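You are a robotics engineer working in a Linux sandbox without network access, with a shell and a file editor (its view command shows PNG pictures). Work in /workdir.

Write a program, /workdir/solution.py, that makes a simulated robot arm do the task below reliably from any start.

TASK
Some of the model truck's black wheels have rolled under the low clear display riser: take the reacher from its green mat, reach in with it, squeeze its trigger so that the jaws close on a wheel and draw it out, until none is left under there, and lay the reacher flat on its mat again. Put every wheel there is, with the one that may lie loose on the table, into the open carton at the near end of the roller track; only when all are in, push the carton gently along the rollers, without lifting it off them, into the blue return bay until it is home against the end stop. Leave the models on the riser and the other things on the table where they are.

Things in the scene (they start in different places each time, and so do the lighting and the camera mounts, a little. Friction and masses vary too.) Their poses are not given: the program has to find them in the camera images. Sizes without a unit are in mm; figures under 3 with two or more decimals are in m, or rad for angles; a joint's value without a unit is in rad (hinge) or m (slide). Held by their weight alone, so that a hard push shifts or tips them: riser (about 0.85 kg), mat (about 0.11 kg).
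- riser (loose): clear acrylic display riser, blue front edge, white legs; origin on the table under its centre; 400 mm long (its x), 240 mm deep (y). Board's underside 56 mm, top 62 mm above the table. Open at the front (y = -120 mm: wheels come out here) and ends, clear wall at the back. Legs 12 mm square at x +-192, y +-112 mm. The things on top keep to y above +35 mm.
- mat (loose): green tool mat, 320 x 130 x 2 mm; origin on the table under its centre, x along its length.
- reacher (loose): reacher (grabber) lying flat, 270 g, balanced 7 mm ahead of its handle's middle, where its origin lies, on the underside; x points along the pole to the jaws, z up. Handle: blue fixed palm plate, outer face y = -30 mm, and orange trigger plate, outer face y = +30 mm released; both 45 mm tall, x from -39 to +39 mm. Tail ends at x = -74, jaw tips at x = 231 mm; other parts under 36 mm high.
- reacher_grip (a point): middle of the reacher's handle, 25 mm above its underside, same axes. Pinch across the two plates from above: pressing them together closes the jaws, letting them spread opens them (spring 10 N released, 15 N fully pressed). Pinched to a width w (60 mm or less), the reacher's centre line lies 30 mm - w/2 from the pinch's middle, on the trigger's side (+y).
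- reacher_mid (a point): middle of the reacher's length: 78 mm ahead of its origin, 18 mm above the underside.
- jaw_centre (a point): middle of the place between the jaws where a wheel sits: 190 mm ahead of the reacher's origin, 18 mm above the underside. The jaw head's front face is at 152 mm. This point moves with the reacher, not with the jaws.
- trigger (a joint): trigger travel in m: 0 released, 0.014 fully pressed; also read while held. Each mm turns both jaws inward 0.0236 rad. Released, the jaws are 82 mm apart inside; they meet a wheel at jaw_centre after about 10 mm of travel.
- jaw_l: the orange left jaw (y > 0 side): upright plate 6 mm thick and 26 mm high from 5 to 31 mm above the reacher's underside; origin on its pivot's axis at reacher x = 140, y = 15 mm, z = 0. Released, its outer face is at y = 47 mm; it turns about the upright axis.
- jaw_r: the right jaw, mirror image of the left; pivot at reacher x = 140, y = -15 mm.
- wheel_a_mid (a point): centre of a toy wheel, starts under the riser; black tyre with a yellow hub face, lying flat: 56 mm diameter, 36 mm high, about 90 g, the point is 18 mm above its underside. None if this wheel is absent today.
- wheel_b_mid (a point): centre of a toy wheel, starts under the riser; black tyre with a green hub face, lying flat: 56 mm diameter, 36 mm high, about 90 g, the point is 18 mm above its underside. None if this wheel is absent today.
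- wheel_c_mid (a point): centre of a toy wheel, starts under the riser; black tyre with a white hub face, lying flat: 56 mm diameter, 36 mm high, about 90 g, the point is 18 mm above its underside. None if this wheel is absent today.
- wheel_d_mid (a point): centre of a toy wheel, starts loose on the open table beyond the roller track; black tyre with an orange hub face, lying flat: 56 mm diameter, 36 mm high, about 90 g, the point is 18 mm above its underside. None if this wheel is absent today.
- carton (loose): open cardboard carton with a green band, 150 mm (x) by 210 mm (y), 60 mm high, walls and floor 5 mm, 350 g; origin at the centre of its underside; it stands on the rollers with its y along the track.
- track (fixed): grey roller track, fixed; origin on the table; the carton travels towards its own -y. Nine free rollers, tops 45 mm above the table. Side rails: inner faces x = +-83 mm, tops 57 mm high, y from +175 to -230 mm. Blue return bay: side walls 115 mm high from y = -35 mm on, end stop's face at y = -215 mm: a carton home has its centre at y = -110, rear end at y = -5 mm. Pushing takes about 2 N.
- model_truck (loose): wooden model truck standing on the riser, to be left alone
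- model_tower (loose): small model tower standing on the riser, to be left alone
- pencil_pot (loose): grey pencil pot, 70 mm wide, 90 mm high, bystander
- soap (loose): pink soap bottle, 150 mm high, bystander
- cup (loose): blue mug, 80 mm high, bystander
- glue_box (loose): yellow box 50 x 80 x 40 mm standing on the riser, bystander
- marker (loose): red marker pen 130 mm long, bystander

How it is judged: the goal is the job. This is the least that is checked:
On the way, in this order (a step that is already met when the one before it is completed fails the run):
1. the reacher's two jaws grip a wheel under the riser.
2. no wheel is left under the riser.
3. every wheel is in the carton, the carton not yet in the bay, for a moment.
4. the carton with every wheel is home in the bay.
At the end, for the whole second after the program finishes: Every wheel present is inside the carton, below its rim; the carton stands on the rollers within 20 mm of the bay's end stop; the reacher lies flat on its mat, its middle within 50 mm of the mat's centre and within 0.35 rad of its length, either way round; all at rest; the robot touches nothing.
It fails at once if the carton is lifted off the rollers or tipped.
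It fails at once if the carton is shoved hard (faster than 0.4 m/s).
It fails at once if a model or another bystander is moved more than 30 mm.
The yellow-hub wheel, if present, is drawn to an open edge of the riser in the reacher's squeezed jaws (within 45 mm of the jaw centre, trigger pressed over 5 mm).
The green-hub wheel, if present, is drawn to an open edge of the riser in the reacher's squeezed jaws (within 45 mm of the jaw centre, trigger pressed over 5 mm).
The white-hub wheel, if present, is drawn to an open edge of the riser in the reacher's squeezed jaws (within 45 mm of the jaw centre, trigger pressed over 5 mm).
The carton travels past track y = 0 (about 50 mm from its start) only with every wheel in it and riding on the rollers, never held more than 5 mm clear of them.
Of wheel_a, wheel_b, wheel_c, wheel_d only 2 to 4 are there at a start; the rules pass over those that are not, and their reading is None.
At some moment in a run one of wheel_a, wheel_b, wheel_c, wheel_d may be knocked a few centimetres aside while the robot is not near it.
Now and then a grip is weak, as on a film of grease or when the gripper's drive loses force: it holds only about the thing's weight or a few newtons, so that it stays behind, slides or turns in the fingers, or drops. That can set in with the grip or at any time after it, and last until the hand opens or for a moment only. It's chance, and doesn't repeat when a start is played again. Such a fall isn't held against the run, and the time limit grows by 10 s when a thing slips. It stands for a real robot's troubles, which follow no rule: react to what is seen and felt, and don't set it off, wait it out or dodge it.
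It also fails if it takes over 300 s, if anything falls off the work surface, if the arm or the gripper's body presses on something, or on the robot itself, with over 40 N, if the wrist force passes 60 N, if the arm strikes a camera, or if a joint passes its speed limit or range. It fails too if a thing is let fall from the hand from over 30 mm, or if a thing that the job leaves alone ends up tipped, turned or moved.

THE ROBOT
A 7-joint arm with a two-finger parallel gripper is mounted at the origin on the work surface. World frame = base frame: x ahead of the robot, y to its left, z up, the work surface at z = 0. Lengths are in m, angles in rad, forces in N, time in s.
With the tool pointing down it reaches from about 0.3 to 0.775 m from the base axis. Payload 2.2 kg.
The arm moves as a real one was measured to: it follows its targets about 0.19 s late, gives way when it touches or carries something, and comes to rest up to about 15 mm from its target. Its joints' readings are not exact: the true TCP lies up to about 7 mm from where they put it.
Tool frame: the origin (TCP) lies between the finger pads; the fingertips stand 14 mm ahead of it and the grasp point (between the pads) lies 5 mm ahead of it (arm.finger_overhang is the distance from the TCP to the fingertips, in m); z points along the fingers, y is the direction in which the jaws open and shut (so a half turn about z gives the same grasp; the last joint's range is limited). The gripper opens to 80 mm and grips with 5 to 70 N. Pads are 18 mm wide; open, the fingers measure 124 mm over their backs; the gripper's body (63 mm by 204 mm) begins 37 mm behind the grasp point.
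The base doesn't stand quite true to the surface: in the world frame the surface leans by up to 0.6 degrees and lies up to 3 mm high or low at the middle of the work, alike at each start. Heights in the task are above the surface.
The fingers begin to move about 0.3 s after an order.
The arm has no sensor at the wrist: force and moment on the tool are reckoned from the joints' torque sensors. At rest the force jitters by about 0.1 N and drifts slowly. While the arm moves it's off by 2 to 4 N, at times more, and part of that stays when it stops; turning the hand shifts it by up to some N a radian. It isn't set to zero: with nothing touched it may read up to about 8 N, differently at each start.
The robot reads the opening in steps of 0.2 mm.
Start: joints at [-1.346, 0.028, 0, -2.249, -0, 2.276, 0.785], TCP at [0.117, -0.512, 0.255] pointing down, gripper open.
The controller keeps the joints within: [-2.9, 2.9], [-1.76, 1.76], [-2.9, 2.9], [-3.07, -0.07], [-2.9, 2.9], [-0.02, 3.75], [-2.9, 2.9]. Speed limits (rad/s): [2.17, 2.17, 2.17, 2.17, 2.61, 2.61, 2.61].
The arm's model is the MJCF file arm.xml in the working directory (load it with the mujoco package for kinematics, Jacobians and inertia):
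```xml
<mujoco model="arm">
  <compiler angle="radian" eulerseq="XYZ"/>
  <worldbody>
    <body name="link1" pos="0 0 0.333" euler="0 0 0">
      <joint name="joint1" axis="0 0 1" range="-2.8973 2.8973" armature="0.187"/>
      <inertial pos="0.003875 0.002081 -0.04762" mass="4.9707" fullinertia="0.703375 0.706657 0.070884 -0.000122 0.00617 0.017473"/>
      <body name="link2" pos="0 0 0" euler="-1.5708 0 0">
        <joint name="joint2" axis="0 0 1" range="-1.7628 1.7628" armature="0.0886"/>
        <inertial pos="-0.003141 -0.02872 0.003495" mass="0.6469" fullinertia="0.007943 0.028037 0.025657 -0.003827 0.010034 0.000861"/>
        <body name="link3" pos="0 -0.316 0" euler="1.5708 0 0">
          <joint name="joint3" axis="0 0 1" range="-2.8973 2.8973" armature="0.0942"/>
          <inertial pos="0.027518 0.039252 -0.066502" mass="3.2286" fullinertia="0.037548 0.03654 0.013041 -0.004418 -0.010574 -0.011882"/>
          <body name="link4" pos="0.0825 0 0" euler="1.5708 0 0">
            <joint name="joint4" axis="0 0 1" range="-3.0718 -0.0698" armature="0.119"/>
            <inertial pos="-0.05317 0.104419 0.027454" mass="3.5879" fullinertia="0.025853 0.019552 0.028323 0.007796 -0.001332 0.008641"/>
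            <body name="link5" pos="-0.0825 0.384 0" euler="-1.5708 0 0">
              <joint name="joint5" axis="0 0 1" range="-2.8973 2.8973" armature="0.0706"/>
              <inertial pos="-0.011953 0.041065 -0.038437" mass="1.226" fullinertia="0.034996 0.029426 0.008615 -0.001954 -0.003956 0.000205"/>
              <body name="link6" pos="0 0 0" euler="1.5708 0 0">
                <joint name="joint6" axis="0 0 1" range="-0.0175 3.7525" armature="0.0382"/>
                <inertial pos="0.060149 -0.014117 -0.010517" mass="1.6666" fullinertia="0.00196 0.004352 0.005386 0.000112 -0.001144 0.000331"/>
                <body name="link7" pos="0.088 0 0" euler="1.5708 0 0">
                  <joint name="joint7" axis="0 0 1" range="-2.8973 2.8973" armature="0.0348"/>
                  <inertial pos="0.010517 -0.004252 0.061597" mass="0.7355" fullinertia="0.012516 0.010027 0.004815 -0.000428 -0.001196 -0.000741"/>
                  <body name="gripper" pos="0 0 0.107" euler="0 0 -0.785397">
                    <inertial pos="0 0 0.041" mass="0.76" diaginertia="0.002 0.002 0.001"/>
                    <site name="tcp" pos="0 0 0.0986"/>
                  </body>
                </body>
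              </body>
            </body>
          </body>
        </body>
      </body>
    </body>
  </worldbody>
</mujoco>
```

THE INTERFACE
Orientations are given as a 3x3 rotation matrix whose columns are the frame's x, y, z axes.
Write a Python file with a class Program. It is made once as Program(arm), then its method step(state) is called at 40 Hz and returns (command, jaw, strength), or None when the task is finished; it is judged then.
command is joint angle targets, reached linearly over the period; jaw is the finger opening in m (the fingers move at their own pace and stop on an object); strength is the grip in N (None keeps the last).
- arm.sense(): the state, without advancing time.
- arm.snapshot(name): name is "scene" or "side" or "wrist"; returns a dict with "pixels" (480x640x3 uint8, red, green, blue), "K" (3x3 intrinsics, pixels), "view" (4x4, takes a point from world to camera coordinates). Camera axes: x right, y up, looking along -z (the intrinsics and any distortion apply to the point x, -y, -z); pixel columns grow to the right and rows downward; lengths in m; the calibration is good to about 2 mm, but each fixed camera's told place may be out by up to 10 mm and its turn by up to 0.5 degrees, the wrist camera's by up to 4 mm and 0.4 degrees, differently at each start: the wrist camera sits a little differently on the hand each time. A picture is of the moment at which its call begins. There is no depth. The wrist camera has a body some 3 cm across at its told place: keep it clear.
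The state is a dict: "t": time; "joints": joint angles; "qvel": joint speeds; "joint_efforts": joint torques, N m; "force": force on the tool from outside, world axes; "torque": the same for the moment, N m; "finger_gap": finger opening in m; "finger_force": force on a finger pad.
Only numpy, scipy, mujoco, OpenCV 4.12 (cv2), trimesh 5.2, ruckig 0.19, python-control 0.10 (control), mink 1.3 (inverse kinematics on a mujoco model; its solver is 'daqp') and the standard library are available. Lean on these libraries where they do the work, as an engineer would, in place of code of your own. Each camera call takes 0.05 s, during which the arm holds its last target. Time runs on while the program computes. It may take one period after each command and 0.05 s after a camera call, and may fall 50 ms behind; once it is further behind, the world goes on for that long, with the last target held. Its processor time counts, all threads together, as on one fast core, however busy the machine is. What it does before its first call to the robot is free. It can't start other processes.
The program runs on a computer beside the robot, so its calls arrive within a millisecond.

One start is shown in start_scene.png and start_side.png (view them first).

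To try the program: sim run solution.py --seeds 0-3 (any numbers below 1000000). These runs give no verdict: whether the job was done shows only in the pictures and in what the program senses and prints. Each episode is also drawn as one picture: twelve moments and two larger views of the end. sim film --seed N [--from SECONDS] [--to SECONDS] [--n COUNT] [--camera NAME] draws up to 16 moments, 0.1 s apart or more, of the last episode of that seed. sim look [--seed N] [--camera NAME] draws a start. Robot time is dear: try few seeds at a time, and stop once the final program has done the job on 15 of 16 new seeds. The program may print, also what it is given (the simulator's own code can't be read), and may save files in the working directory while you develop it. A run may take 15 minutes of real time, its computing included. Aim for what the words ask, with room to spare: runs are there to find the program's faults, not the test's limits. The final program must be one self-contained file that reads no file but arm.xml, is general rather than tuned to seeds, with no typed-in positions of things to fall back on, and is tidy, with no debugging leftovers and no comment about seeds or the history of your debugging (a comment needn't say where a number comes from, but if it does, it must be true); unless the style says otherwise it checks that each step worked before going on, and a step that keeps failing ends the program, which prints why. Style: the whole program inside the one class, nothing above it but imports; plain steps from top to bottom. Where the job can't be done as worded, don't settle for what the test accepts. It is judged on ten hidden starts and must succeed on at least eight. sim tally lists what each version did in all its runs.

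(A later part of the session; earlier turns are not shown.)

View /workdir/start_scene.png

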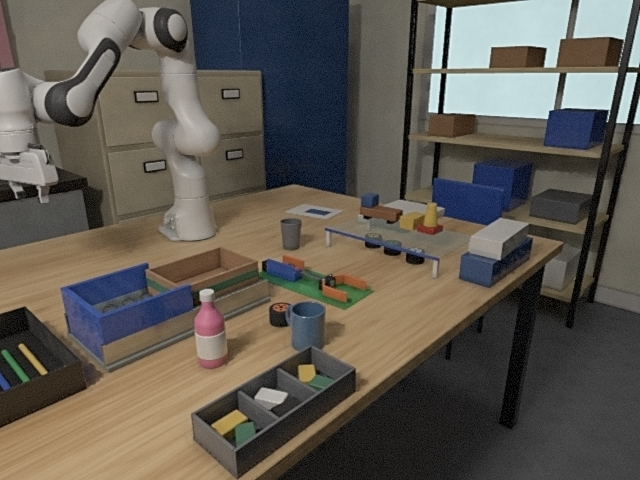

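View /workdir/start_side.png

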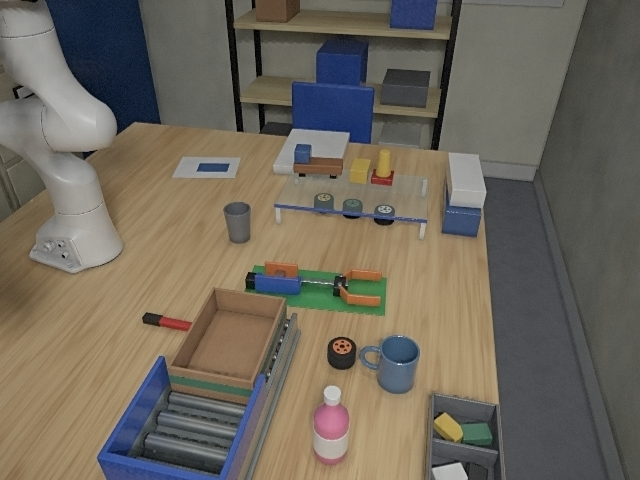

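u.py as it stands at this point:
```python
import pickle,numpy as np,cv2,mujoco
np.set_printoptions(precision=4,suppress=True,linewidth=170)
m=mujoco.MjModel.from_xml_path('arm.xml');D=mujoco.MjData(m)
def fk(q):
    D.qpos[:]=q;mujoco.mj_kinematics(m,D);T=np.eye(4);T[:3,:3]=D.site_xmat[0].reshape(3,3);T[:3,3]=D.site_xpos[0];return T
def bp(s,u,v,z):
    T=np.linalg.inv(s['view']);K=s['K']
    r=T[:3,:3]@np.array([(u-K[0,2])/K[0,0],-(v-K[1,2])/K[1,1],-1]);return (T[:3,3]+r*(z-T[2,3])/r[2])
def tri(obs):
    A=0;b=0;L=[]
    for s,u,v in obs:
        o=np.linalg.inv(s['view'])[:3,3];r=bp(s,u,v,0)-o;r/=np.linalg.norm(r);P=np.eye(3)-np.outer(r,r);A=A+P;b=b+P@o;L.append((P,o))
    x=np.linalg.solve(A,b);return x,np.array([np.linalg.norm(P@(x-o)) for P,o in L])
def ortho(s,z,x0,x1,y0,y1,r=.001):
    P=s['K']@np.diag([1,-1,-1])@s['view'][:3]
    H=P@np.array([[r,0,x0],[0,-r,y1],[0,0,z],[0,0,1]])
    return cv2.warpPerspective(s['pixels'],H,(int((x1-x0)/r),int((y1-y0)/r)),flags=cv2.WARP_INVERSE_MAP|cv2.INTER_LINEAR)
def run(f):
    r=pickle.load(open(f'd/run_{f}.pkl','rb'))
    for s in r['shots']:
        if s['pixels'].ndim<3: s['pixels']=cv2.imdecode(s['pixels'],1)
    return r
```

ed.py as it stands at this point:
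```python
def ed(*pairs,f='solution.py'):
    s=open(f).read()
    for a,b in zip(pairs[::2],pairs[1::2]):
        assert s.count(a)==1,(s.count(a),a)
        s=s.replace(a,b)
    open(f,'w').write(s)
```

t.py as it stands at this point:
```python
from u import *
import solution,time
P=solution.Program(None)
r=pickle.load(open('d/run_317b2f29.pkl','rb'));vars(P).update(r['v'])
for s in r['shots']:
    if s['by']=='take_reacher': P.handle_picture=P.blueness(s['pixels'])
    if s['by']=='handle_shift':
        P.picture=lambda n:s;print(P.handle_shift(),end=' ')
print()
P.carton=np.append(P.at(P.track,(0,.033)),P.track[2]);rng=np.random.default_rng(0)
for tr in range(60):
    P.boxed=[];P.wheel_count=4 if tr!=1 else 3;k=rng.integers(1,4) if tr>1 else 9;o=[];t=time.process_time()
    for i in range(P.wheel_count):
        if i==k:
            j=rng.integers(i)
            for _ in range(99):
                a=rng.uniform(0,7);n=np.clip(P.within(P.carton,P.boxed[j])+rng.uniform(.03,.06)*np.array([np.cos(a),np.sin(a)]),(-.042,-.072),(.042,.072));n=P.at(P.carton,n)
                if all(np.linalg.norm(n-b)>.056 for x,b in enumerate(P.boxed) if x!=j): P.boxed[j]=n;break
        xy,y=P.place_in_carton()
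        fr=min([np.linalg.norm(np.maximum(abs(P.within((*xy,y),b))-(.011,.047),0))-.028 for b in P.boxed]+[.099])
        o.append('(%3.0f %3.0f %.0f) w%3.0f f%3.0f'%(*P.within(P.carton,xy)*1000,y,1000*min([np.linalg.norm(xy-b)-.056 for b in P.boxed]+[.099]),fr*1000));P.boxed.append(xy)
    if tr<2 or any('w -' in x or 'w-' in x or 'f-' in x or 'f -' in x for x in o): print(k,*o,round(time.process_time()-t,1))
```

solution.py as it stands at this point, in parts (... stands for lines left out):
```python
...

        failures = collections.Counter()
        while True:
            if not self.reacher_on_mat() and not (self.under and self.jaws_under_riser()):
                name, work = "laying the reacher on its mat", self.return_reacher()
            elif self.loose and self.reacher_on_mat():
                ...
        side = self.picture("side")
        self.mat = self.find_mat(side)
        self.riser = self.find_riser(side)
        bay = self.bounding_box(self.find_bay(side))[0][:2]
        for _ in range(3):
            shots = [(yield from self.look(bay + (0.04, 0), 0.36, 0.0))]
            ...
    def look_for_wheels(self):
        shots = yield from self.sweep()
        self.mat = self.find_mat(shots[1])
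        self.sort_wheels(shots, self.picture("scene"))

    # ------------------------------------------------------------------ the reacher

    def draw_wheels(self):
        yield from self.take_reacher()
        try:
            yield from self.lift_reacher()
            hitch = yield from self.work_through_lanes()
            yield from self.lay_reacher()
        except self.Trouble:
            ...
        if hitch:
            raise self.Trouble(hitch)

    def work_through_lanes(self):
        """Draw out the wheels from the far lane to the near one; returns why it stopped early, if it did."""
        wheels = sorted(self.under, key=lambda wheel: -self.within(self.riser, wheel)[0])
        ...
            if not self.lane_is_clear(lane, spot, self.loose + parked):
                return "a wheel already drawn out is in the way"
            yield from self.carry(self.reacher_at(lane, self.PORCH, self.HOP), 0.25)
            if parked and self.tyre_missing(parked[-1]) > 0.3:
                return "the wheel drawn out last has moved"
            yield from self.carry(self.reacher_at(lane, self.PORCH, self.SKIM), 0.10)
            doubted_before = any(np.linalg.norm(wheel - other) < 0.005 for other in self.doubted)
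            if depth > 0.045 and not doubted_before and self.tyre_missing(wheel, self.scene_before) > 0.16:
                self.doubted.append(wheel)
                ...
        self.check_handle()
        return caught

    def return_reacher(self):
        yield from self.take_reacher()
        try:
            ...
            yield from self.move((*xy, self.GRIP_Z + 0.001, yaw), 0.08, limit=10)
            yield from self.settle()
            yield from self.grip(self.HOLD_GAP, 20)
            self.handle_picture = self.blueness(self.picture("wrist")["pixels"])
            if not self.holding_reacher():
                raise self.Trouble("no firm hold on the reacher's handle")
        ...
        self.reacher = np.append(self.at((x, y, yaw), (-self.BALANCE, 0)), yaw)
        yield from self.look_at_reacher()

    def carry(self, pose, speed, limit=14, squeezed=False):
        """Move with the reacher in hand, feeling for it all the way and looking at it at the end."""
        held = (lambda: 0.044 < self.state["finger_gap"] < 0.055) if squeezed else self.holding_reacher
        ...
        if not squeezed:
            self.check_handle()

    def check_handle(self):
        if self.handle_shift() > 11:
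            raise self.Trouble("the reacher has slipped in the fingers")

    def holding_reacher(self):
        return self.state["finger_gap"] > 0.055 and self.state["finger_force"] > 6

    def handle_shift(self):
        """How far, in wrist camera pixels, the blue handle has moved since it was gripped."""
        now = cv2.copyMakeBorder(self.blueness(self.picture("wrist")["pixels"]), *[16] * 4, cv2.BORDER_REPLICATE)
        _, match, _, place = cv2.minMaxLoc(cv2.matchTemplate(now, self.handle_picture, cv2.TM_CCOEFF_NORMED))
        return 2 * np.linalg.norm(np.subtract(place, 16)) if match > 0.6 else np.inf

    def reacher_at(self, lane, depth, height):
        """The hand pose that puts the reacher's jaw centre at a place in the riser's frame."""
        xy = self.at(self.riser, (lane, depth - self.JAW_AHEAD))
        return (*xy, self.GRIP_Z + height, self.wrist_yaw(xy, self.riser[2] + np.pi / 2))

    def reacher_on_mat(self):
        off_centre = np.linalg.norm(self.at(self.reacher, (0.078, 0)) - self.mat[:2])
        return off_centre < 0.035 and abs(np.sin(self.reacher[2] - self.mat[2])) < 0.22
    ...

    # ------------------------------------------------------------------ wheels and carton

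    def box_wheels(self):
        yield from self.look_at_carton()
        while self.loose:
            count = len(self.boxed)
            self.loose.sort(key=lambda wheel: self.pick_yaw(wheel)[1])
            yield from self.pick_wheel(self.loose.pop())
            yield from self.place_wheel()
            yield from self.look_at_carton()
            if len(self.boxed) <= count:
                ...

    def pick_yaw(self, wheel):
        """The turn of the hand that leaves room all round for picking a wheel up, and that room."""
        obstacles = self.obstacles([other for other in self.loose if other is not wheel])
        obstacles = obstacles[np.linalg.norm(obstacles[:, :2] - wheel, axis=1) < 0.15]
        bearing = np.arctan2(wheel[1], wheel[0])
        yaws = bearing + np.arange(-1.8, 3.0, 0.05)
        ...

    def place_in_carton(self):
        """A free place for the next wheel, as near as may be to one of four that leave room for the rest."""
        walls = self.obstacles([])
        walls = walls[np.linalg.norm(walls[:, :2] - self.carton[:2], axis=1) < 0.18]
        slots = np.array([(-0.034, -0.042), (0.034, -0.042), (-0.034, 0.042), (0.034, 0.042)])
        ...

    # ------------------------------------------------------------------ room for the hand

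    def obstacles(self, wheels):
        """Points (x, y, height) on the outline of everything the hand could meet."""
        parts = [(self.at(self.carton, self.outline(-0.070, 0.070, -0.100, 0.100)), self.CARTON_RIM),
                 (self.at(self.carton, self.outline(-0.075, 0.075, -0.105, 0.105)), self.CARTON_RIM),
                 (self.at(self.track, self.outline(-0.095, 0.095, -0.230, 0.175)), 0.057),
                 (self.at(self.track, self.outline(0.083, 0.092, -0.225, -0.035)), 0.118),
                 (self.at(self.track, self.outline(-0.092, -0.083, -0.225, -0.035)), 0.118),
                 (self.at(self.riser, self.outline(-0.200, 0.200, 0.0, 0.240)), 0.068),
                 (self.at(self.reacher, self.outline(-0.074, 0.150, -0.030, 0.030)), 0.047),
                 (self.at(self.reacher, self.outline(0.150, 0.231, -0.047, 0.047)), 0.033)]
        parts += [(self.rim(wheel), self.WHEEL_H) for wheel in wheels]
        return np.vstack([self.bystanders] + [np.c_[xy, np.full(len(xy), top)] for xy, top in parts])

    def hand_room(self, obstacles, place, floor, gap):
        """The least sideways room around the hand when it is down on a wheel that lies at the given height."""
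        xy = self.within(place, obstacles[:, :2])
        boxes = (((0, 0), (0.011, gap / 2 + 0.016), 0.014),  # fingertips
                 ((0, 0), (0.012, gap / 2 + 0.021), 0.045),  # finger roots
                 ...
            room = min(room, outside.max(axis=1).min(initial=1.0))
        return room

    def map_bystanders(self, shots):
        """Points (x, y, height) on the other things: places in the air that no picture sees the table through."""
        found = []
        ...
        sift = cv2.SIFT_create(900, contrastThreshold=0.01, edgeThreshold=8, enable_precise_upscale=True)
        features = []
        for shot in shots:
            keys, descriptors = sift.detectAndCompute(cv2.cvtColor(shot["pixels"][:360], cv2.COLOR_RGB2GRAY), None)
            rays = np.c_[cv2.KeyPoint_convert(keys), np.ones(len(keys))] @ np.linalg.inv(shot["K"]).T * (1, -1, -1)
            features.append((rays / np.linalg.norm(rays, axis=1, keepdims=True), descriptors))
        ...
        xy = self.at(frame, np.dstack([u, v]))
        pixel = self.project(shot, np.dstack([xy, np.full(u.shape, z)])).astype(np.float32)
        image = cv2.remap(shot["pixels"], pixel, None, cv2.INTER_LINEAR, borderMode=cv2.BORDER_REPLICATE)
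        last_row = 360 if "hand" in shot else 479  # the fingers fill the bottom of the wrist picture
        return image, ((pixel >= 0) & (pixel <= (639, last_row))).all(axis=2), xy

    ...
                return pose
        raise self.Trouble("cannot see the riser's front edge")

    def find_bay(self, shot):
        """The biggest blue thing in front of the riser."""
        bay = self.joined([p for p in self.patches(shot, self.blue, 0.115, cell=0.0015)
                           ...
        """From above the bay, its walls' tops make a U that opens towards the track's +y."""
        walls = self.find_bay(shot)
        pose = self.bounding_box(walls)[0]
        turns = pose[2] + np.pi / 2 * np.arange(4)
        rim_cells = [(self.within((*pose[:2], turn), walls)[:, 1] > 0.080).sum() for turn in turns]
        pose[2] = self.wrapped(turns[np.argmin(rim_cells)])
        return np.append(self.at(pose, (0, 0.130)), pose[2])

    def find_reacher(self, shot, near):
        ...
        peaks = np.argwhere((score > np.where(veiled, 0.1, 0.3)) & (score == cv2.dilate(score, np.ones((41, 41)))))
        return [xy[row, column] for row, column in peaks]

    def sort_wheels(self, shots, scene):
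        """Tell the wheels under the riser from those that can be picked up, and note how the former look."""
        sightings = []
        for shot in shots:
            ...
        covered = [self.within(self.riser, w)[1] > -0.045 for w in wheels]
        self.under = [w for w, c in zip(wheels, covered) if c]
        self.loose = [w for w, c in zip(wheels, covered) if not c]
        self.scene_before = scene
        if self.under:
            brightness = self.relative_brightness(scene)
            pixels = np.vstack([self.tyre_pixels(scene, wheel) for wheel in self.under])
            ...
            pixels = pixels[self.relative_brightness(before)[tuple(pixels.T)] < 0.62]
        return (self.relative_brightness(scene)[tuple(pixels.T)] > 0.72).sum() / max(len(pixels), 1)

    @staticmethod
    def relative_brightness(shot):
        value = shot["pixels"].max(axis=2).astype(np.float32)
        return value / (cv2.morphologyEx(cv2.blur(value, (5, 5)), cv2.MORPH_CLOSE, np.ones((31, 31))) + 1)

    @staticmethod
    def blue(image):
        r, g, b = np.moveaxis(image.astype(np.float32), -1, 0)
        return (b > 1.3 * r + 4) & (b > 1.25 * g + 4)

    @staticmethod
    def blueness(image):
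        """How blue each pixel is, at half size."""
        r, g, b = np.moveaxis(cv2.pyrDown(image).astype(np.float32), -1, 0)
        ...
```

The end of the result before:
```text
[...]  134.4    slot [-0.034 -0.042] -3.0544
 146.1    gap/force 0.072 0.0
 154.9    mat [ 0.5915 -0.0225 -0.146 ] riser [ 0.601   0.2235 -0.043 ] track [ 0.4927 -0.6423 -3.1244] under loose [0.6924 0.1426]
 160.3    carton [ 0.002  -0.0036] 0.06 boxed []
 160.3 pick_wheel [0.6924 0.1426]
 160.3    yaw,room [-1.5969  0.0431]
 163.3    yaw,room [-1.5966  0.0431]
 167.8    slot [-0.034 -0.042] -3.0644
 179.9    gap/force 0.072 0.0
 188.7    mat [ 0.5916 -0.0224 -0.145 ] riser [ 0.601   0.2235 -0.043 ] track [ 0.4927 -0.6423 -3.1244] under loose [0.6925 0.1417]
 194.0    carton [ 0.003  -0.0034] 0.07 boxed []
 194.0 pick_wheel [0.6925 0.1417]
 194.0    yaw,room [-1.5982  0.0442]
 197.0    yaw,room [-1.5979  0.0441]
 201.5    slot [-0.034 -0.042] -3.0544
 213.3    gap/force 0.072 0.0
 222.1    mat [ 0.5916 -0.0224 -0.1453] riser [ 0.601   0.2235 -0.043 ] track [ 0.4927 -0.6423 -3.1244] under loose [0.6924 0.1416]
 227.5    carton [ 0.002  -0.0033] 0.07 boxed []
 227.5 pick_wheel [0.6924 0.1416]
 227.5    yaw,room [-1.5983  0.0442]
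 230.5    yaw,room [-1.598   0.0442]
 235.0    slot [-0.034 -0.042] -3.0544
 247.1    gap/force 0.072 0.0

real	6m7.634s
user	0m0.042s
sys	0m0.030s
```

```bash
cd /workdir; python - <<'E'
from u import *
a=run('5fd8b9fc')['shots'];b=run('6796c240')['shots']
pick=lambda S,t,by=None:min([s for s in S if by in(None,s['by'])],key=lambda s:abs(s['t']-t))
L=[a[1],pick(a,40,'take_reacher'),pick(a,48,'handle_shift'),pick(a,71.3,'handle_shift'),pick(a,67.8,'tyre_missing'),pick(a,69,'handle_shift')]+b[1:6]+[pick(b,52.4,'look')]
ims=[]
for s in L:
    im=s['pixels'][...,::-1].copy();cv2.putText(im,'%.1f %s'%(s['t'],s['by']),(5,20),0,.6,(0,0,255),2);ims.append(im)
for k in (0,1): cv2.imwrite(f'pics/m{k}.png',np.vstack([np.hstack(ims[6*k+i:6*k+i+3]) for i in(0,3)]))
E
```

View /workdir/pics/m0.png

View /workdir/pics/m1.png

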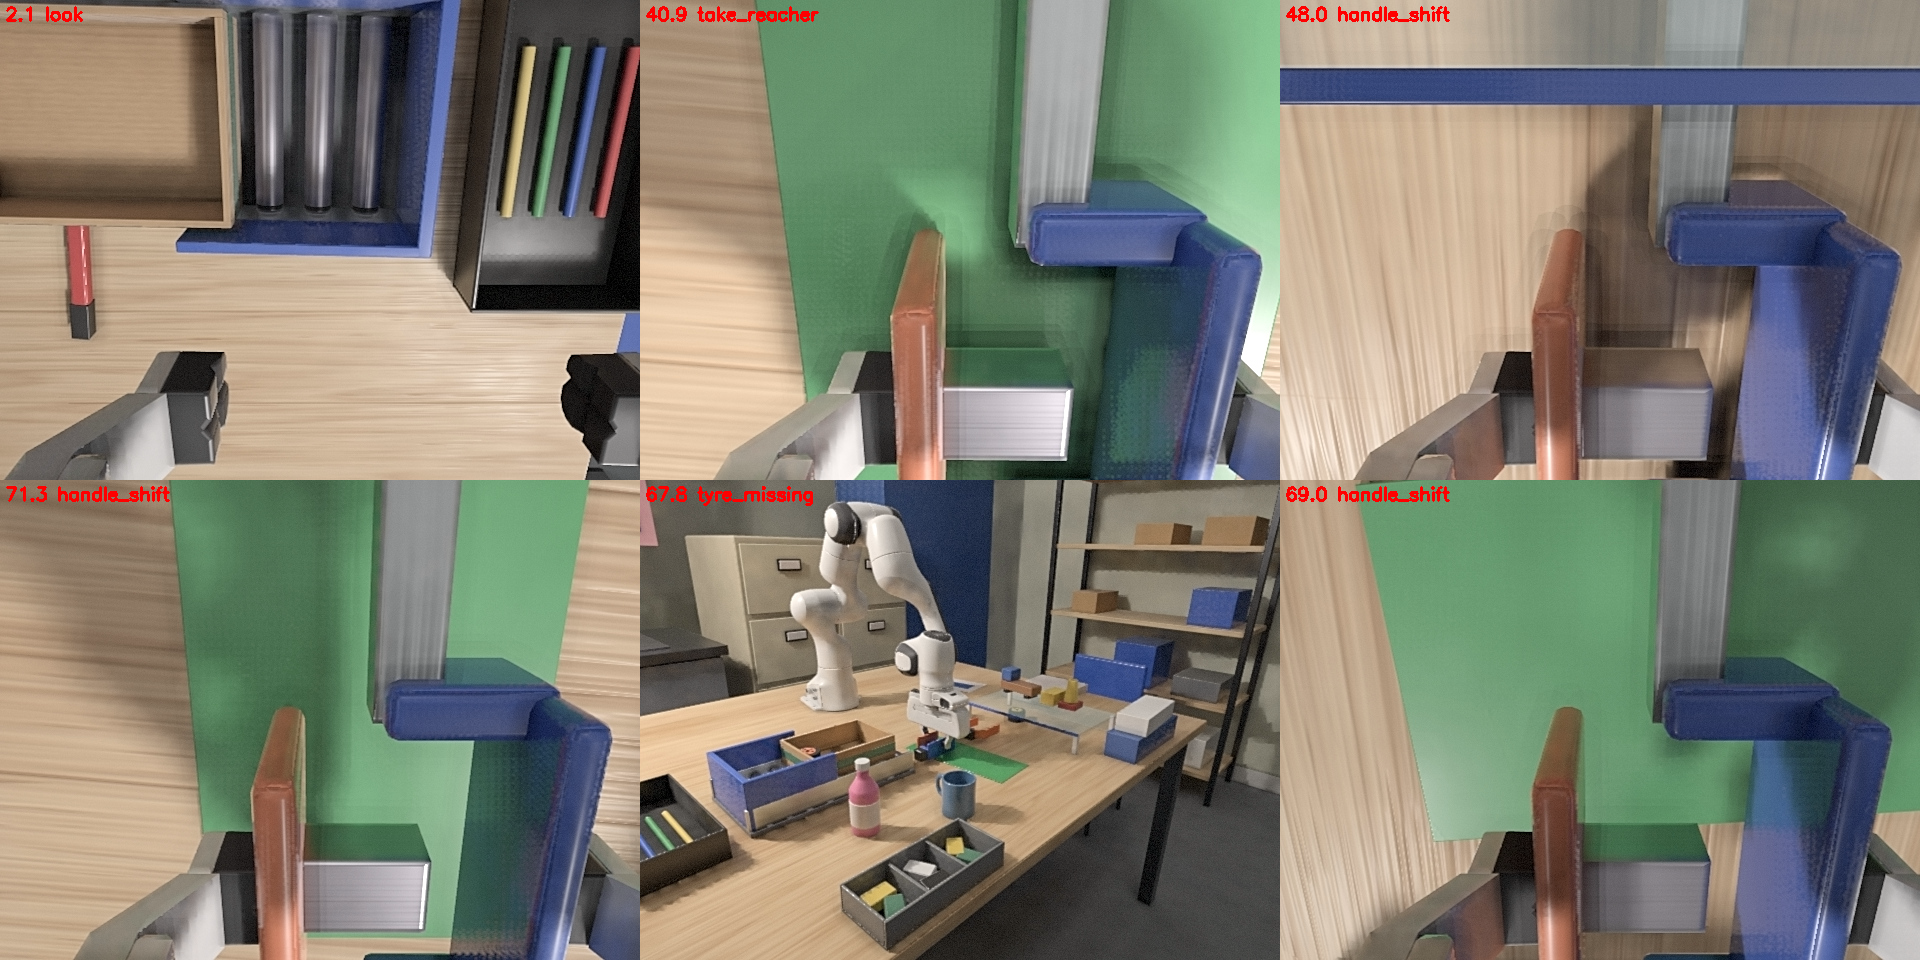

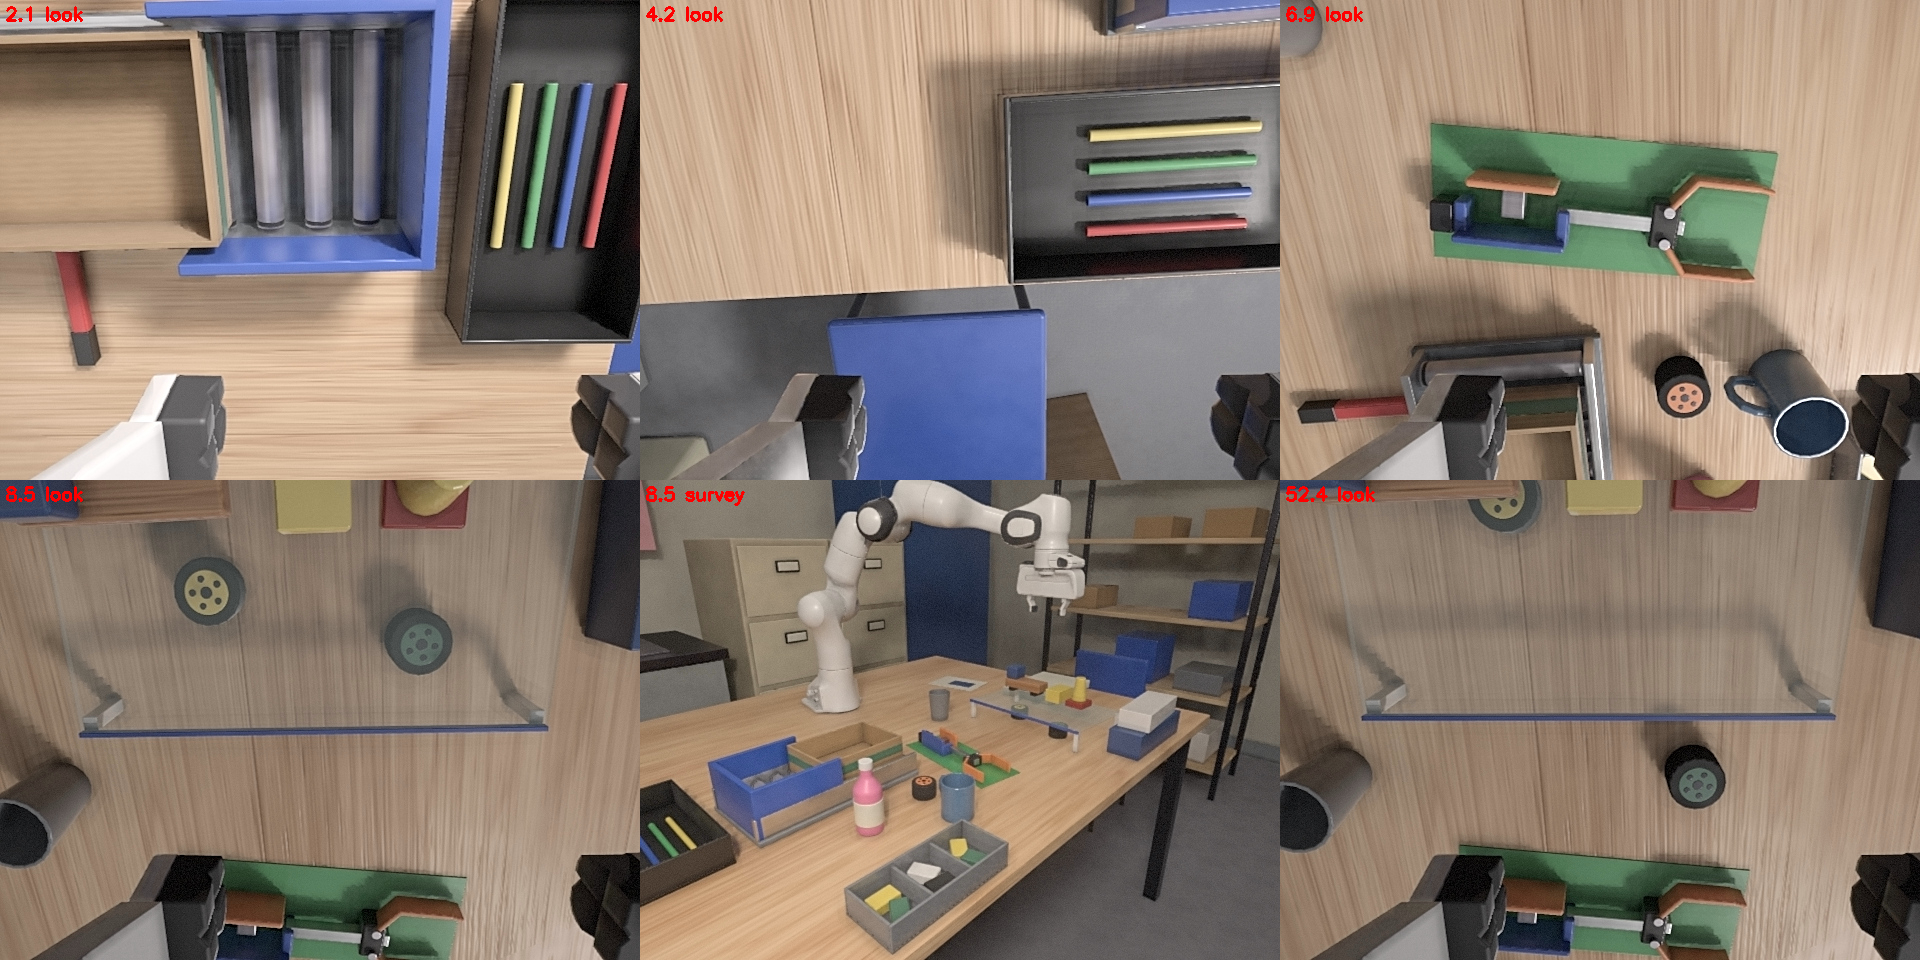

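```bash
cd /workdir; cp solution.py v2.py; python - <<'E'
from ed import ed
s=open('solution.py').read()
def seg(a,b): i=s.index(a);return s[i:s.index(b,i)]
ed(seg("            if not self.reacher_on_mat() and not","            else:\n                break"),'''            near_riser = [wheel for wheel in self.loose if self.within(self.riser, wheel)[1] > -0.375]
            if self.under and (self.jaws_under_riser() or (self.reacher_on_mat() and not near_riser)):
                name, work = "drawing the wheels out", self.draw_wheels()
            elif not self.reacher_on_mat():
                name, work = "laying the reacher on its mat", self.return_reacher()
            elif self.loose:
                name, work = "boxing the wheels", self.box_wheels(near_riser if self.under else self.loose)
''',
seg("        bay = self.bounding_box(self.find_bay","    def sweep"),'''        bay = self.find_bay_roughly(side)
        for _ in range(3):
            shots = [(yield from self.look(bay + (0.08, 0), 0.42, 0.0))]
            self.track, whole = self.find_track(shots[0])
            if whole:
                break
            bay = self.at(self.track, (0, -0.130))
        else:
            raise self.Trouble("cannot make out the return bay")
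        shots += yield from self.sweep()
        fixed = {name: self.picture(name) for name in ("side", "scene")}
        for ahead, z, turn in ((0.10, 0.30, 0.0), (-0.02, 0.20, -1.0)):
            shots.append((yield from self.look(self.at(self.mat, (ahead, 0)), z, turn)))
        shots.append((yield from self.look(self.at(self.track, (0.28, 0.09)), 0.30, 0.0)))
        self.calibrate_wrist_camera(shots)

        self.track = self.find_track(shots[0])[0]
        self.mat = self.find_mat(shots[2])
        self.riser = self.find_riser(shots[3])
        self.reacher = self.find_reacher(shots[4], self.mat[:2])
        self.carton = np.append(self.at(self.track, (0, 0.04)), self.track[2])
        self.boxed, self.doubted = [], []
        self.sort_wheels(shots[1:4])
        side["camera"][:2, 3] += self.mat[:2] - self.find_mat(side)[:2]
        self.bystanders = self.map_bystanders(shots + [side])
        self.offsets = {name: self.camera_offset(shot) for name, shot in fixed.items()}
        self.under += self.find_deep_wheel(fixed["side"])
        self.scene_before = fixed["scene"]
        self.wheel_count = len(self.under) + len(self.loose)
        print(f"Wheels: {len(self.under)} under the riser, {len(self.loose)} loose.")

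''',
'''        self.sort_wheels(shots, self.picture("scene"))
''','''        self.sort_wheels(shots)
        self.under += self.find_deep_wheel(self.picture("side"))
        self.scene_before = None if self.jaws_under_riser() else self.picture("scene")
''',
seg("    def work_through_lanes","    def return_reacher"),'''    def draw_each_wheel(self):
        """Draw the wheels out, farthest from the robot first; returns why it stopped early, if it did."""
        waiting = sorted(self.under, key=lambda wheel: -self.within(self.riser, wheel)[0])
        parked = []
        while waiting:
            plans = [self.plan_reach(wheel, self.loose + parked + waiting) for wheel in waiting]
            choice = np.argmax([min(room, 0) for _, _, room in plans])
            wheel, (entry, inside, room) = waiting.pop(choice), plans[choice]
            if room < -0.002 and parked:
                return "a wheel already drawn out is in the way"

            yield from self.carry(self.hand_for(entry, self.HOP), 0.25)
            if parked and self.tyre_missing(parked[-1]) > 0.35:
                return "the wheel drawn out last has moved"
            yield from self.carry(self.hand_for(entry, self.SKIM), 0.10)
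            if self.seems_knocked(wheel):
                yield from self.lift_reacher()
                return "the wheel has moved since it was seen"

            spot = self.parking_spot(entry, waiting, self.loose + parked)
            drawn = yield from self.draw_wheel(entry, inside, spot)
            yield from self.lift_reacher()
            if not drawn:
                return "the jaws closed on nothing"
            parked.append(self.at(spot, (-0.005, 0.004)))

    def draw_wheel(self, entry, inside, spot):
        """Reach in, squeeze, draw the wheel out and slide it to its spot; returns whether the jaws held it."""
        handle_passes_edge = self.within(self.riser, inside[:2])[1] > 0.125
        goal = self.hand_for(inside, 0.004 if handle_passes_edge else self.SKIM)
        yield from self.move(goal, 0.12, limit=5, held=self.holding_reacher)
        gap = yield from self.grip(0.040, 28)
        if gap > 0.056:
            raise self.Trouble("the trigger would not squeeze")
        caught = gap > self.EMPTY_GAP
        for place in (entry, spot) if caught else (entry,):
            yield from self.move(self.hand_for(place, self.SKIM), 0.11, limit=14, held=self.squeezing_reacher)
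        caught &= self.state["finger_gap"] > self.EMPTY_GAP
        yield from self.grip(self.HOLD_GAP, 20)
        self.check_handle()
        return caught

    def plan_reach(self, wheel, wheels):
        """The straight way in to a wheel with most room: the jaws' poses outside and inside, and that room."""
        legs = [(self.at(self.riser, self.outline(u - 0.006, u + 0.006, 0.002, 0.014)), 0.056) for u in (-0.192, 0.192)]
        obstacles = self.obstacles([other for other in wheels if other is not wheel], legs)
        depth = self.within(self.riser, wheel)[1]
        best = None
        for angle, aside in itertools.product(np.linspace(-0.4, 0.4, 17), (0, -0.003, 0.003, -0.006, 0.006)):
            yaw = self.riser[2] + np.pi / 2 + angle
            line = (*self.at((*wheel, yaw), (0, aside)), yaw)
            way = (depth - self.PORCH) / np.cos(angle)
            short = max(0, (depth + 0.017 + 0.052 * abs(np.sin(angle))) / np.cos(angle) - self.JAW_AHEAD)
            hand = -self.JAW_AHEAD
            room = self.room(obstacles, line, ((-way - 0.032, 0.041, 0.047, 0.0),  # jaws
                                               (-way + hand - 0.081, hand + 0.045, 0.040, 0.0),  # handle
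                                               (-way + hand - 0.032, hand + 0.032 - short, 0.102, 0.060)))  # gripper
            merit = min(room, 0.010) - 0.015 * abs(angle) - 0.6 * abs(aside) - 0.3 * short
            if best is None or merit > best[0]:
                best = merit, *(np.append(self.at(line, (-back, 0)), yaw) for back in (way, short)), room
        return best[1:]

    def parking_spot(self, entry, waiting, others):
        """Where to leave a wheel: 0.1 m from those already out, and beyond the lanes of those still under."""
        taken = [u for u, v in (self.within(self.riser, wheel) for wheel in others) if v > self.PORCH - 0.07]
        lanes = [self.within(self.riser, wheel)[0] + 0.1 for wheel in waiting]
        wanted = max([self.within(self.riser, entry[:2])[0], 0.1 * len(waiting)] + lanes)
        u = max(min([wanted, 0.115] + [u - 0.096 for u in taken]), -0.085)
        return np.append(self.at(self.riser, (u, self.PORCH)), self.riser[2] + np.pi / 2)

    def seems_knocked(self, wheel):
        """A doubt is raised only once for a place, and not where the jaws hide the wheel."""
        if (self.scene_before is None or self.within(self.riser, wheel)[1] < 0.045
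                or any(np.linalg.norm(wheel - other) < 0.008 for other in self.doubted)
                or self.tyre_missing(wheel, self.scene_before) < 0.16):
            return False
        self.doubted.append(wheel)
        return True

''',
"self.work_through_lanes()","self.draw_each_wheel()",
seg("    def carry(self","    def check_handle"),'''    def carry(self, pose, speed):
        """Move with the reacher in hand, feeling for it all the way and looking at it at the end."""
        yield from self.move(pose, speed, limit=14, held=self.holding_reacher)
        yield from self.settle(0.003)
        self.check_handle()

''',
'''    def handle_shift(self):''','''    def squeezing_reacher(self):
        return 0.044 < self.state["finger_gap"] < 0.056

    def handle_shift(self):''',
'''self.handle_picture = self.blueness(self.picture("wrist")["pixels"])''','''self.handle_picture = self.handle_colours(self.picture("wrist")["pixels"])''',
'''cv2.copyMakeBorder(self.blueness(''','''cv2.copyMakeBorder(self.handle_colours(''',"the blue handle has moved","the handle has moved","match > 0.6","match > 0.5",
seg('''    def blueness(image):''','''    @staticmethod
    def bluish'''),'''    def handle_colours(image):
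        """How blue and how orange each pixel is, at half size, in the part of the picture with the handle's front."""
        r, g, b = np.moveaxis(cv2.pyrDown(image[150:380]).astype(np.float32), -1, 0)
        return np.dstack([np.clip((b - np.maximum(r, g)) / (b + 10), 0.2, 0.35), np.clip((r - g) / (r + 10), 0.25, 0.4)])

''',
seg("    def reacher_at(","    def reacher_on_mat"),'''    def hand_for(self, jaws, height):
        """The hand pose that gives the reacher's jaw centre a pose, with the reacher at a height."""
        xy = self.at(jaws, (-self.JAW_AHEAD, 0))
        return (*xy, self.GRIP_Z + height, self.wrist_yaw(xy, jaws[2]))

''',
seg("    def box_wheels(self):","            yield from self.place_wheel()"),'''    def box_wheels(self, wheels):
        yield from self.look_at_carton()
        while wheels:
            count = len(self.boxed)
            wheel = max(wheels, key=lambda wheel: self.pick_yaw(wheel)[1])
            wheels, self.loose = ([other for other in group if other is not wheel] for group in (wheels, self.loose))
            yield from self.pick_wheel(wheel)
''',
'''        obstacles = self.obstacles([other for other in self.loose if other is not wheel])
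''','''        board_and_reacher = [(self.at(self.riser, self.outline(-0.200, 0.200, 0.0, 0.240)), 0.062),
                             (self.at(self.reacher, self.outline(-0.074, 0.150, -0.030, 0.030)), 0.047),
                             (self.at(self.reacher, self.outline(0.150, 0.231, -0.047, 0.047)), 0.033)]
        obstacles = self.obstacles([other for other in self.loose if other is not wheel], board_and_reacher)
''',
'''    def obstacles(self, wheels):
        """Points (x, y, height) on the outline of everything the hand could meet."""''','''    def obstacles(self, wheels=(), more=()):
        """Points (x, y, height) on the carton, track and bystanders, these wheels, and more (outline, height)."""''',
"walls = self.obstacles([])","walls = self.obstacles()",
seg(''',
                 (self.at(self.riser, self.outline(-0.200''','''        parts += [(self.rim'''),", *more]\n",
seg("        xy = self.within(place, obstacles[:, :2])","    def map_bystanders"),'''        fingers_and_body = ((-0.011, 0.011, gap / 2 + 0.016, floor + 0.014),
                            (-0.012, 0.012, gap / 2 + 0.021, floor + 0.045),
                            (-0.032, 0.032, 0.102, floor + 0.060))
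        camera = (*self.at(place, self.mount[:2, 3] * (1, -1)), place[2])
        return min(self.room(obstacles, place, fingers_and_body),
                   self.room(obstacles, camera, [(-0.018, 0.018, 0.018, floor + 0.088)]))

    def room(self, obstacles, pose, boxes):
        """The least sideways room around boxes (back, front, half width, underside) laid along a pose's x."""
        x, y = self.within(pose, obstacles[:, :2]).T
        return min(np.max([back - x, x - front, abs(y) - half], axis=0)[obstacles[:, 2] > underside].min(initial=1.0)
                   for back, front, half, underside in boxes)

''',
'last_row = 360','last_row = 345','shot["pixels"][:360]','shot["pixels"][:345]',
seg("    def find_bay(self","        turns = pose"),'''    def find_bay_roughly(self, shot):
        """The middle of the biggest blue thing in front of the riser."""
        bay = self.joined([patch for patch in self.patches(shot, self.blue, 0.115)
                           if self.within(self.riser, patch.mean(axis=0))[1] < 0], 0.28, 0.24)
        if not len(bay):
            raise self.Trouble("cannot see the return bay")
        return self.bounding_box(bay)[0][:2]

    def find_track(self, shot):
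        """The track's pose, and whether all of the bay was seen: from above a U that opens towards +y."""
        patches = self.patches(shot, self.blue, 0.115, frame=(*shot["camera"][:2, 3], 0), half=(0.25, 0.2), cell=0.001)
        if not patches:
            raise self.Trouble("cannot see the return bay")
        walls = max(patches, key=len)
        pose, length, width = self.bounding_box(walls)
''',
"        return np.append(self.at(pose, (0, 0.130)), pose[2])","        return np.append(self.at(pose, (0, 0.130)), pose[2]), 0.178 < width and length < 0.198",
'''    def sort_wheels(self, shots, scene):
        """Tell the wheels under the riser from those that can be picked up, and note how the former look."""''','''    def sort_wheels(self, shots):
        """Find the wheels on the table, and tell those under the riser from those that can be picked up."""''',
seg("        self.scene_before = scene\n","    @staticmethod\n    def blue("),'''
    def tyre_brightness(self, shot, wheels):
        """For wheels at these places, a fixed camera's brightness on the tread and on the table just around it.

        Brightness is relative to the surroundings, so that shadows count for little.
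        """
        value = shot["pixels"].max(axis=2).astype(np.float32)
        value /= cv2.morphologyEx(cv2.blur(value, (5, 5)), cv2.MORPH_CLOSE, np.ones((31, 31))) + 1
        x, y = shot["camera"][:2, 3] - self.riser[:2]
        angles = np.arctan2(y, x) + np.arcsin(np.linspace(-1, 1, 15))
        facing = np.c_[np.cos(angles), np.sin(angles)]
        tread = [(*(0.026 * side), z) for side in facing for z in np.linspace(0.003, 0.033, 7)]
        around = [(*(0.036 * side), 0.0) for side in facing] + [
            (*(0.034 * facing[end]), z) for end in (0, -1) for z in (0.012, 0.024, 0.036)]
        centres = np.c_[wheels, np.zeros(len(wheels))][:, None]
        return [cv2.remap(value, self.project(shot, centres + points).astype(np.float32), None, cv2.INTER_LINEAR)
                for points in (tread, around)]

    def tyre_contrast(self, shot, wheels):
        tread, around = (np.clip(b, 0.55, 0.85) for b in self.tyre_brightness(shot, wheels))
        return around.mean(axis=1) - tread.mean(axis=1)

    def camera_offset(self, shot):
        """How far from their true places a fixed camera sees the wheels under the riser."""
        shifts = np.array(list(itertools.product(np.arange(-0.03, 0.03, 0.001), np.arange(-0.05, 0.05, 0.002))))
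        fit = sum((self.tyre_contrast(shot, wheel + shifts) for wheel in self.under), -1e-3 * np.hypot(*shifts.T))
        return shifts[np.argmax(fit)]

    def find_deep_wheel(self, side):
        """A wheel so far in that the models hide it from above shows to the side camera, as a dark drum."""
        places = self.at(self.riser, list(itertools.product(np.arange(-0.17, 0.17, 0.002), np.arange(0.11, 0.21, 0.003))))
        contrast = self.tyre_contrast(side, places + self.offsets["side"])
        for wheel in self.under:
            contrast[np.linalg.norm(places - wheel, axis=1) < 0.052] = 0
        return [places[np.argmax(contrast)]] if contrast.max() > 0.13 else []

    def tyre_missing(self, wheel, before=None):
        """The share of a wheel's tread that is not dark where it should be (and was, in the picture `before`).

        The wrist camera cannot see past the held reacher, so this is how a knocked wheel is noticed meanwhile.
        """
        place = [wheel + self.offsets["scene"]]
        now = self.tyre_brightness(self.picture("scene"), place)[0]
        if before is not None:
            now = now[self.tyre_brightness(before, place)[0] < 0.62]
        return (now > 0.72).sum() / max(now.size, 1)

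''')
E
cat > t.py <<'E'
from u import *
import solution,time,re,itertools
P=solution.Program(None)
for f in '317b2f29 f1fec16d eb7fc5ce 2d978e7e 5fd8b9fc 6796c240'.split():
    r=run(f);vars(P).update(r['v']);S=r['shots'];print('==',f)
    o=[]
    for s in S:
        if s['by']=='take_reacher': P.handle_picture=P.handle_colours(s['pixels'])
        if s['by']=='handle_shift':
            now=cv2.copyMakeBorder(P.handle_colours(s['pixels']),*[16]*4,cv2.BORDER_REPLICATE);_,mt,_,pl=cv2.minMaxLoc(cv2.matchTemplate(now,P.handle_picture,cv2.TM_CCOEFF_NORMED));o.append('%.0f/%.2f'%(2*np.linalg.norm(np.subtract(pl,16)),mt))
    print(*o)
    print(P.find_track(S[1]))
    P.track=np.array([.48,-.33,0]);P.sort_wheels(S[2:5]);U=list(P.under);side=dict(S[0],camera=P.base@np.linalg.inv(S[0]['view']))
    for w in U: P.under=[w];print('  ',P.within(P.riser,w),P.camera_offset(side),P.camera_offset(S[5]))
    P.under=U;P.offsets=dict(side=P.camera_offset(side),scene=P.camera_offset(S[5]))
    pl=P.at(P.riser,list(itertools.product(np.arange(-.17,.17,.002),np.arange(.11,.21,.003))));c=P.tyre_contrast(side,pl+P.offsets['side'])
    for w in U:c[np.linalg.norm(pl-w,axis=1)<.052]=0
    print('  contrast',P.tyre_contrast(side,np.array(U)+P.offsets['side']),'elsewhere',c.max(),P.within(P.riser,pl[c.argmax()]))
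    for s in S:
        if s['by'] in('tyre_missing','tyre_still_there'):
            P.picture=lambda n:s;print('   ',round(s['t']),[round(P.tyre_missing(w,S[5]),2) for w in U],end='')
    print()
    P.carton=np.array([.48,-.3,0])
    for w in U: t=time.process_time();e,i,room=P.plan_reach(w,U+P.loose);print('   plan',P.within(P.riser,i[:2])-P.within(P.riser,w),round(i[2]-P.riser[2]-np.pi/2,2),round(room,4),round(time.process_time()-t,2))
E
OMP_NUM_THREADS=1 python t.py
```

```text
== 317b2f29
0/0.98 2/0.95 0/0.94 0/0.93 2/0.95 2/0.95 0/0.94 0/0.92 2/0.95 2/0.94 0/0.94 0/0.92 2/0.94 0/0.98
(array([ 0.4882, -0.3259,  0.0058]), True)
   [0.001  0.0765] [ 0.007 -0.008] [ 0.006 -0.014]
   [0.0866 0.0954] [ 0.006 -0.008] [ 0.004 -0.012]
   [-0.0856  0.1026] [0.005 0.014] [ 0.017 -0.03 ]
  contrast [0.1984 0.2019 0.1748] elsewhere 0.052094996 [-0.008  0.128]
    54 [np.float64(0.0), np.float64(0.02), np.float64(0.25)]    68 [np.float64(0.01), np.float64(0.98), np.float64(0.02)]    81 [np.float64(0.95), np.float64(0.97), np.float64(0.04)]
   plan [0. 0.] 0.0 0.0107 0.03
   plan [0. 0.] 0.0 0.0106 0.03
   plan [-0.003  -0.0004] 0.15 0.0098 0.03
== f1fec16d
0/0.97 2/0.93 2/0.95 2/0.94 2/0.93 2/0.93 2/0.94 2/0.93 2/0.93 0/0.97
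(array([ 0.4838, -0.347 , -0.0437]), True)
   [0.0024 0.0866] [-0.005  0.006] [-0.025  0.038]
   [-0.0948  0.0728] [-0.003  0.002] [-0.028  0.038]
  contrast [0.1857 0.1942] elsewhere 0.13088685 [-0.106  0.128]
    25 [np.float64(0.0), np.float64(0.0)]    36 [np.float64(1.0), np.float64(0.0)]
   plan [0. 0.] 0.0 0.0223 0.03
   plan [0. 0.] 0.25 0.0227 0.03
== eb7fc5ce
0/0.95 2/0.94 2/0.93 2/0.93 2/0.94 2/0.96
(array([ 0.4823, -0.3474, -0.0565]), True)
   [0.0821 0.0905] [0.007 0.016] [-0.01   0.016]
  contrast [0.2059] elsewhere 0.00213629 [-0.156  0.206]
    46 [np.float64(0.03)]
   plan [0. 0.] 0.0 0.0569 0.03
== 2d978e7e
0/0.97 0/0.93 2/0.90 2/0.91 2/0.90 0/0.93 0/0.93 2/0.91 3/0.90 2/0.91 0/0.93 0/0.97
(array([ 0.4732, -0.3197, -0.032 ]), True)
   [-0.0065  0.0932] [-0.01   0.032] [-0.02   0.018]
   [0.0795 0.0939] [-0.005  0.004] [-0.019  0.02 ]
  contrast [0.1521 0.182 ] elsewhere 0.025836349 [-0.04   0.134]
    25 [np.float64(0.0), np.float64(0.0)]    34 [np.float64(0.0), np.float64(1.0)]    35 [np.float64(0.0), np.float64(1.0)]
   plan [0. 0.] 0.0 0.0111 0.03
   plan [0. 0.] 0.0 0.0111 0.03
== 5fd8b9fc
0/0.97 0/0.87 0/0.80 2/0.80 0/1.00 0/0.97 0/0.88 0/0.87 0/0.97 0/0.87 2/0.77 0/0.97 0/0.87 2/0.80 2/0.80 0/1.00 0/0.97 0/0.88 0/0.87 0/0.98 0/0.99 0/0.98 0/0.87 2/0.77
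(array([ 0.4685, -0.3329, -0.0172]), False)
   [-0.0809  0.1169] [-0.008  0.022] [-0.001 -0.008]
  contrast [0.143] elsewhere 0.011772692 [-0.044  0.155]
    46 [np.float64(0.04)]    68 [np.float64(0.02)]
   plan [0. 0.] 0.3 0.0098 0.03
== 6796c240
0/0.97 3/0.83 2/0.87 2/0.86 2/0.87 2/0.83 2/0.84 2/0.87 2/0.84 0/0.97
(array([ 0.4873, -0.3383,  0.0176]), True)
   [-0.0858  0.1155] [ 0.006 -0.002] [-0.007  0.002]
   [0.0943 0.0692] [0.005 0.008] [-0.009  0.01 ]
  contrast [0.1766 0.2076] elsewhere 0.090889394 [0.09 0.14]
    28 [np.float64(0.94), np.float64(0.0)]    36 [np.float64(0.97), np.float64(0.98)]    38 [np.float64(0.94), np.float64(0.99)]
   plan [0. 0.] 0.15 0.0129 0.03
   plan [0. 0.] 0.0 0.0158 0.03
```

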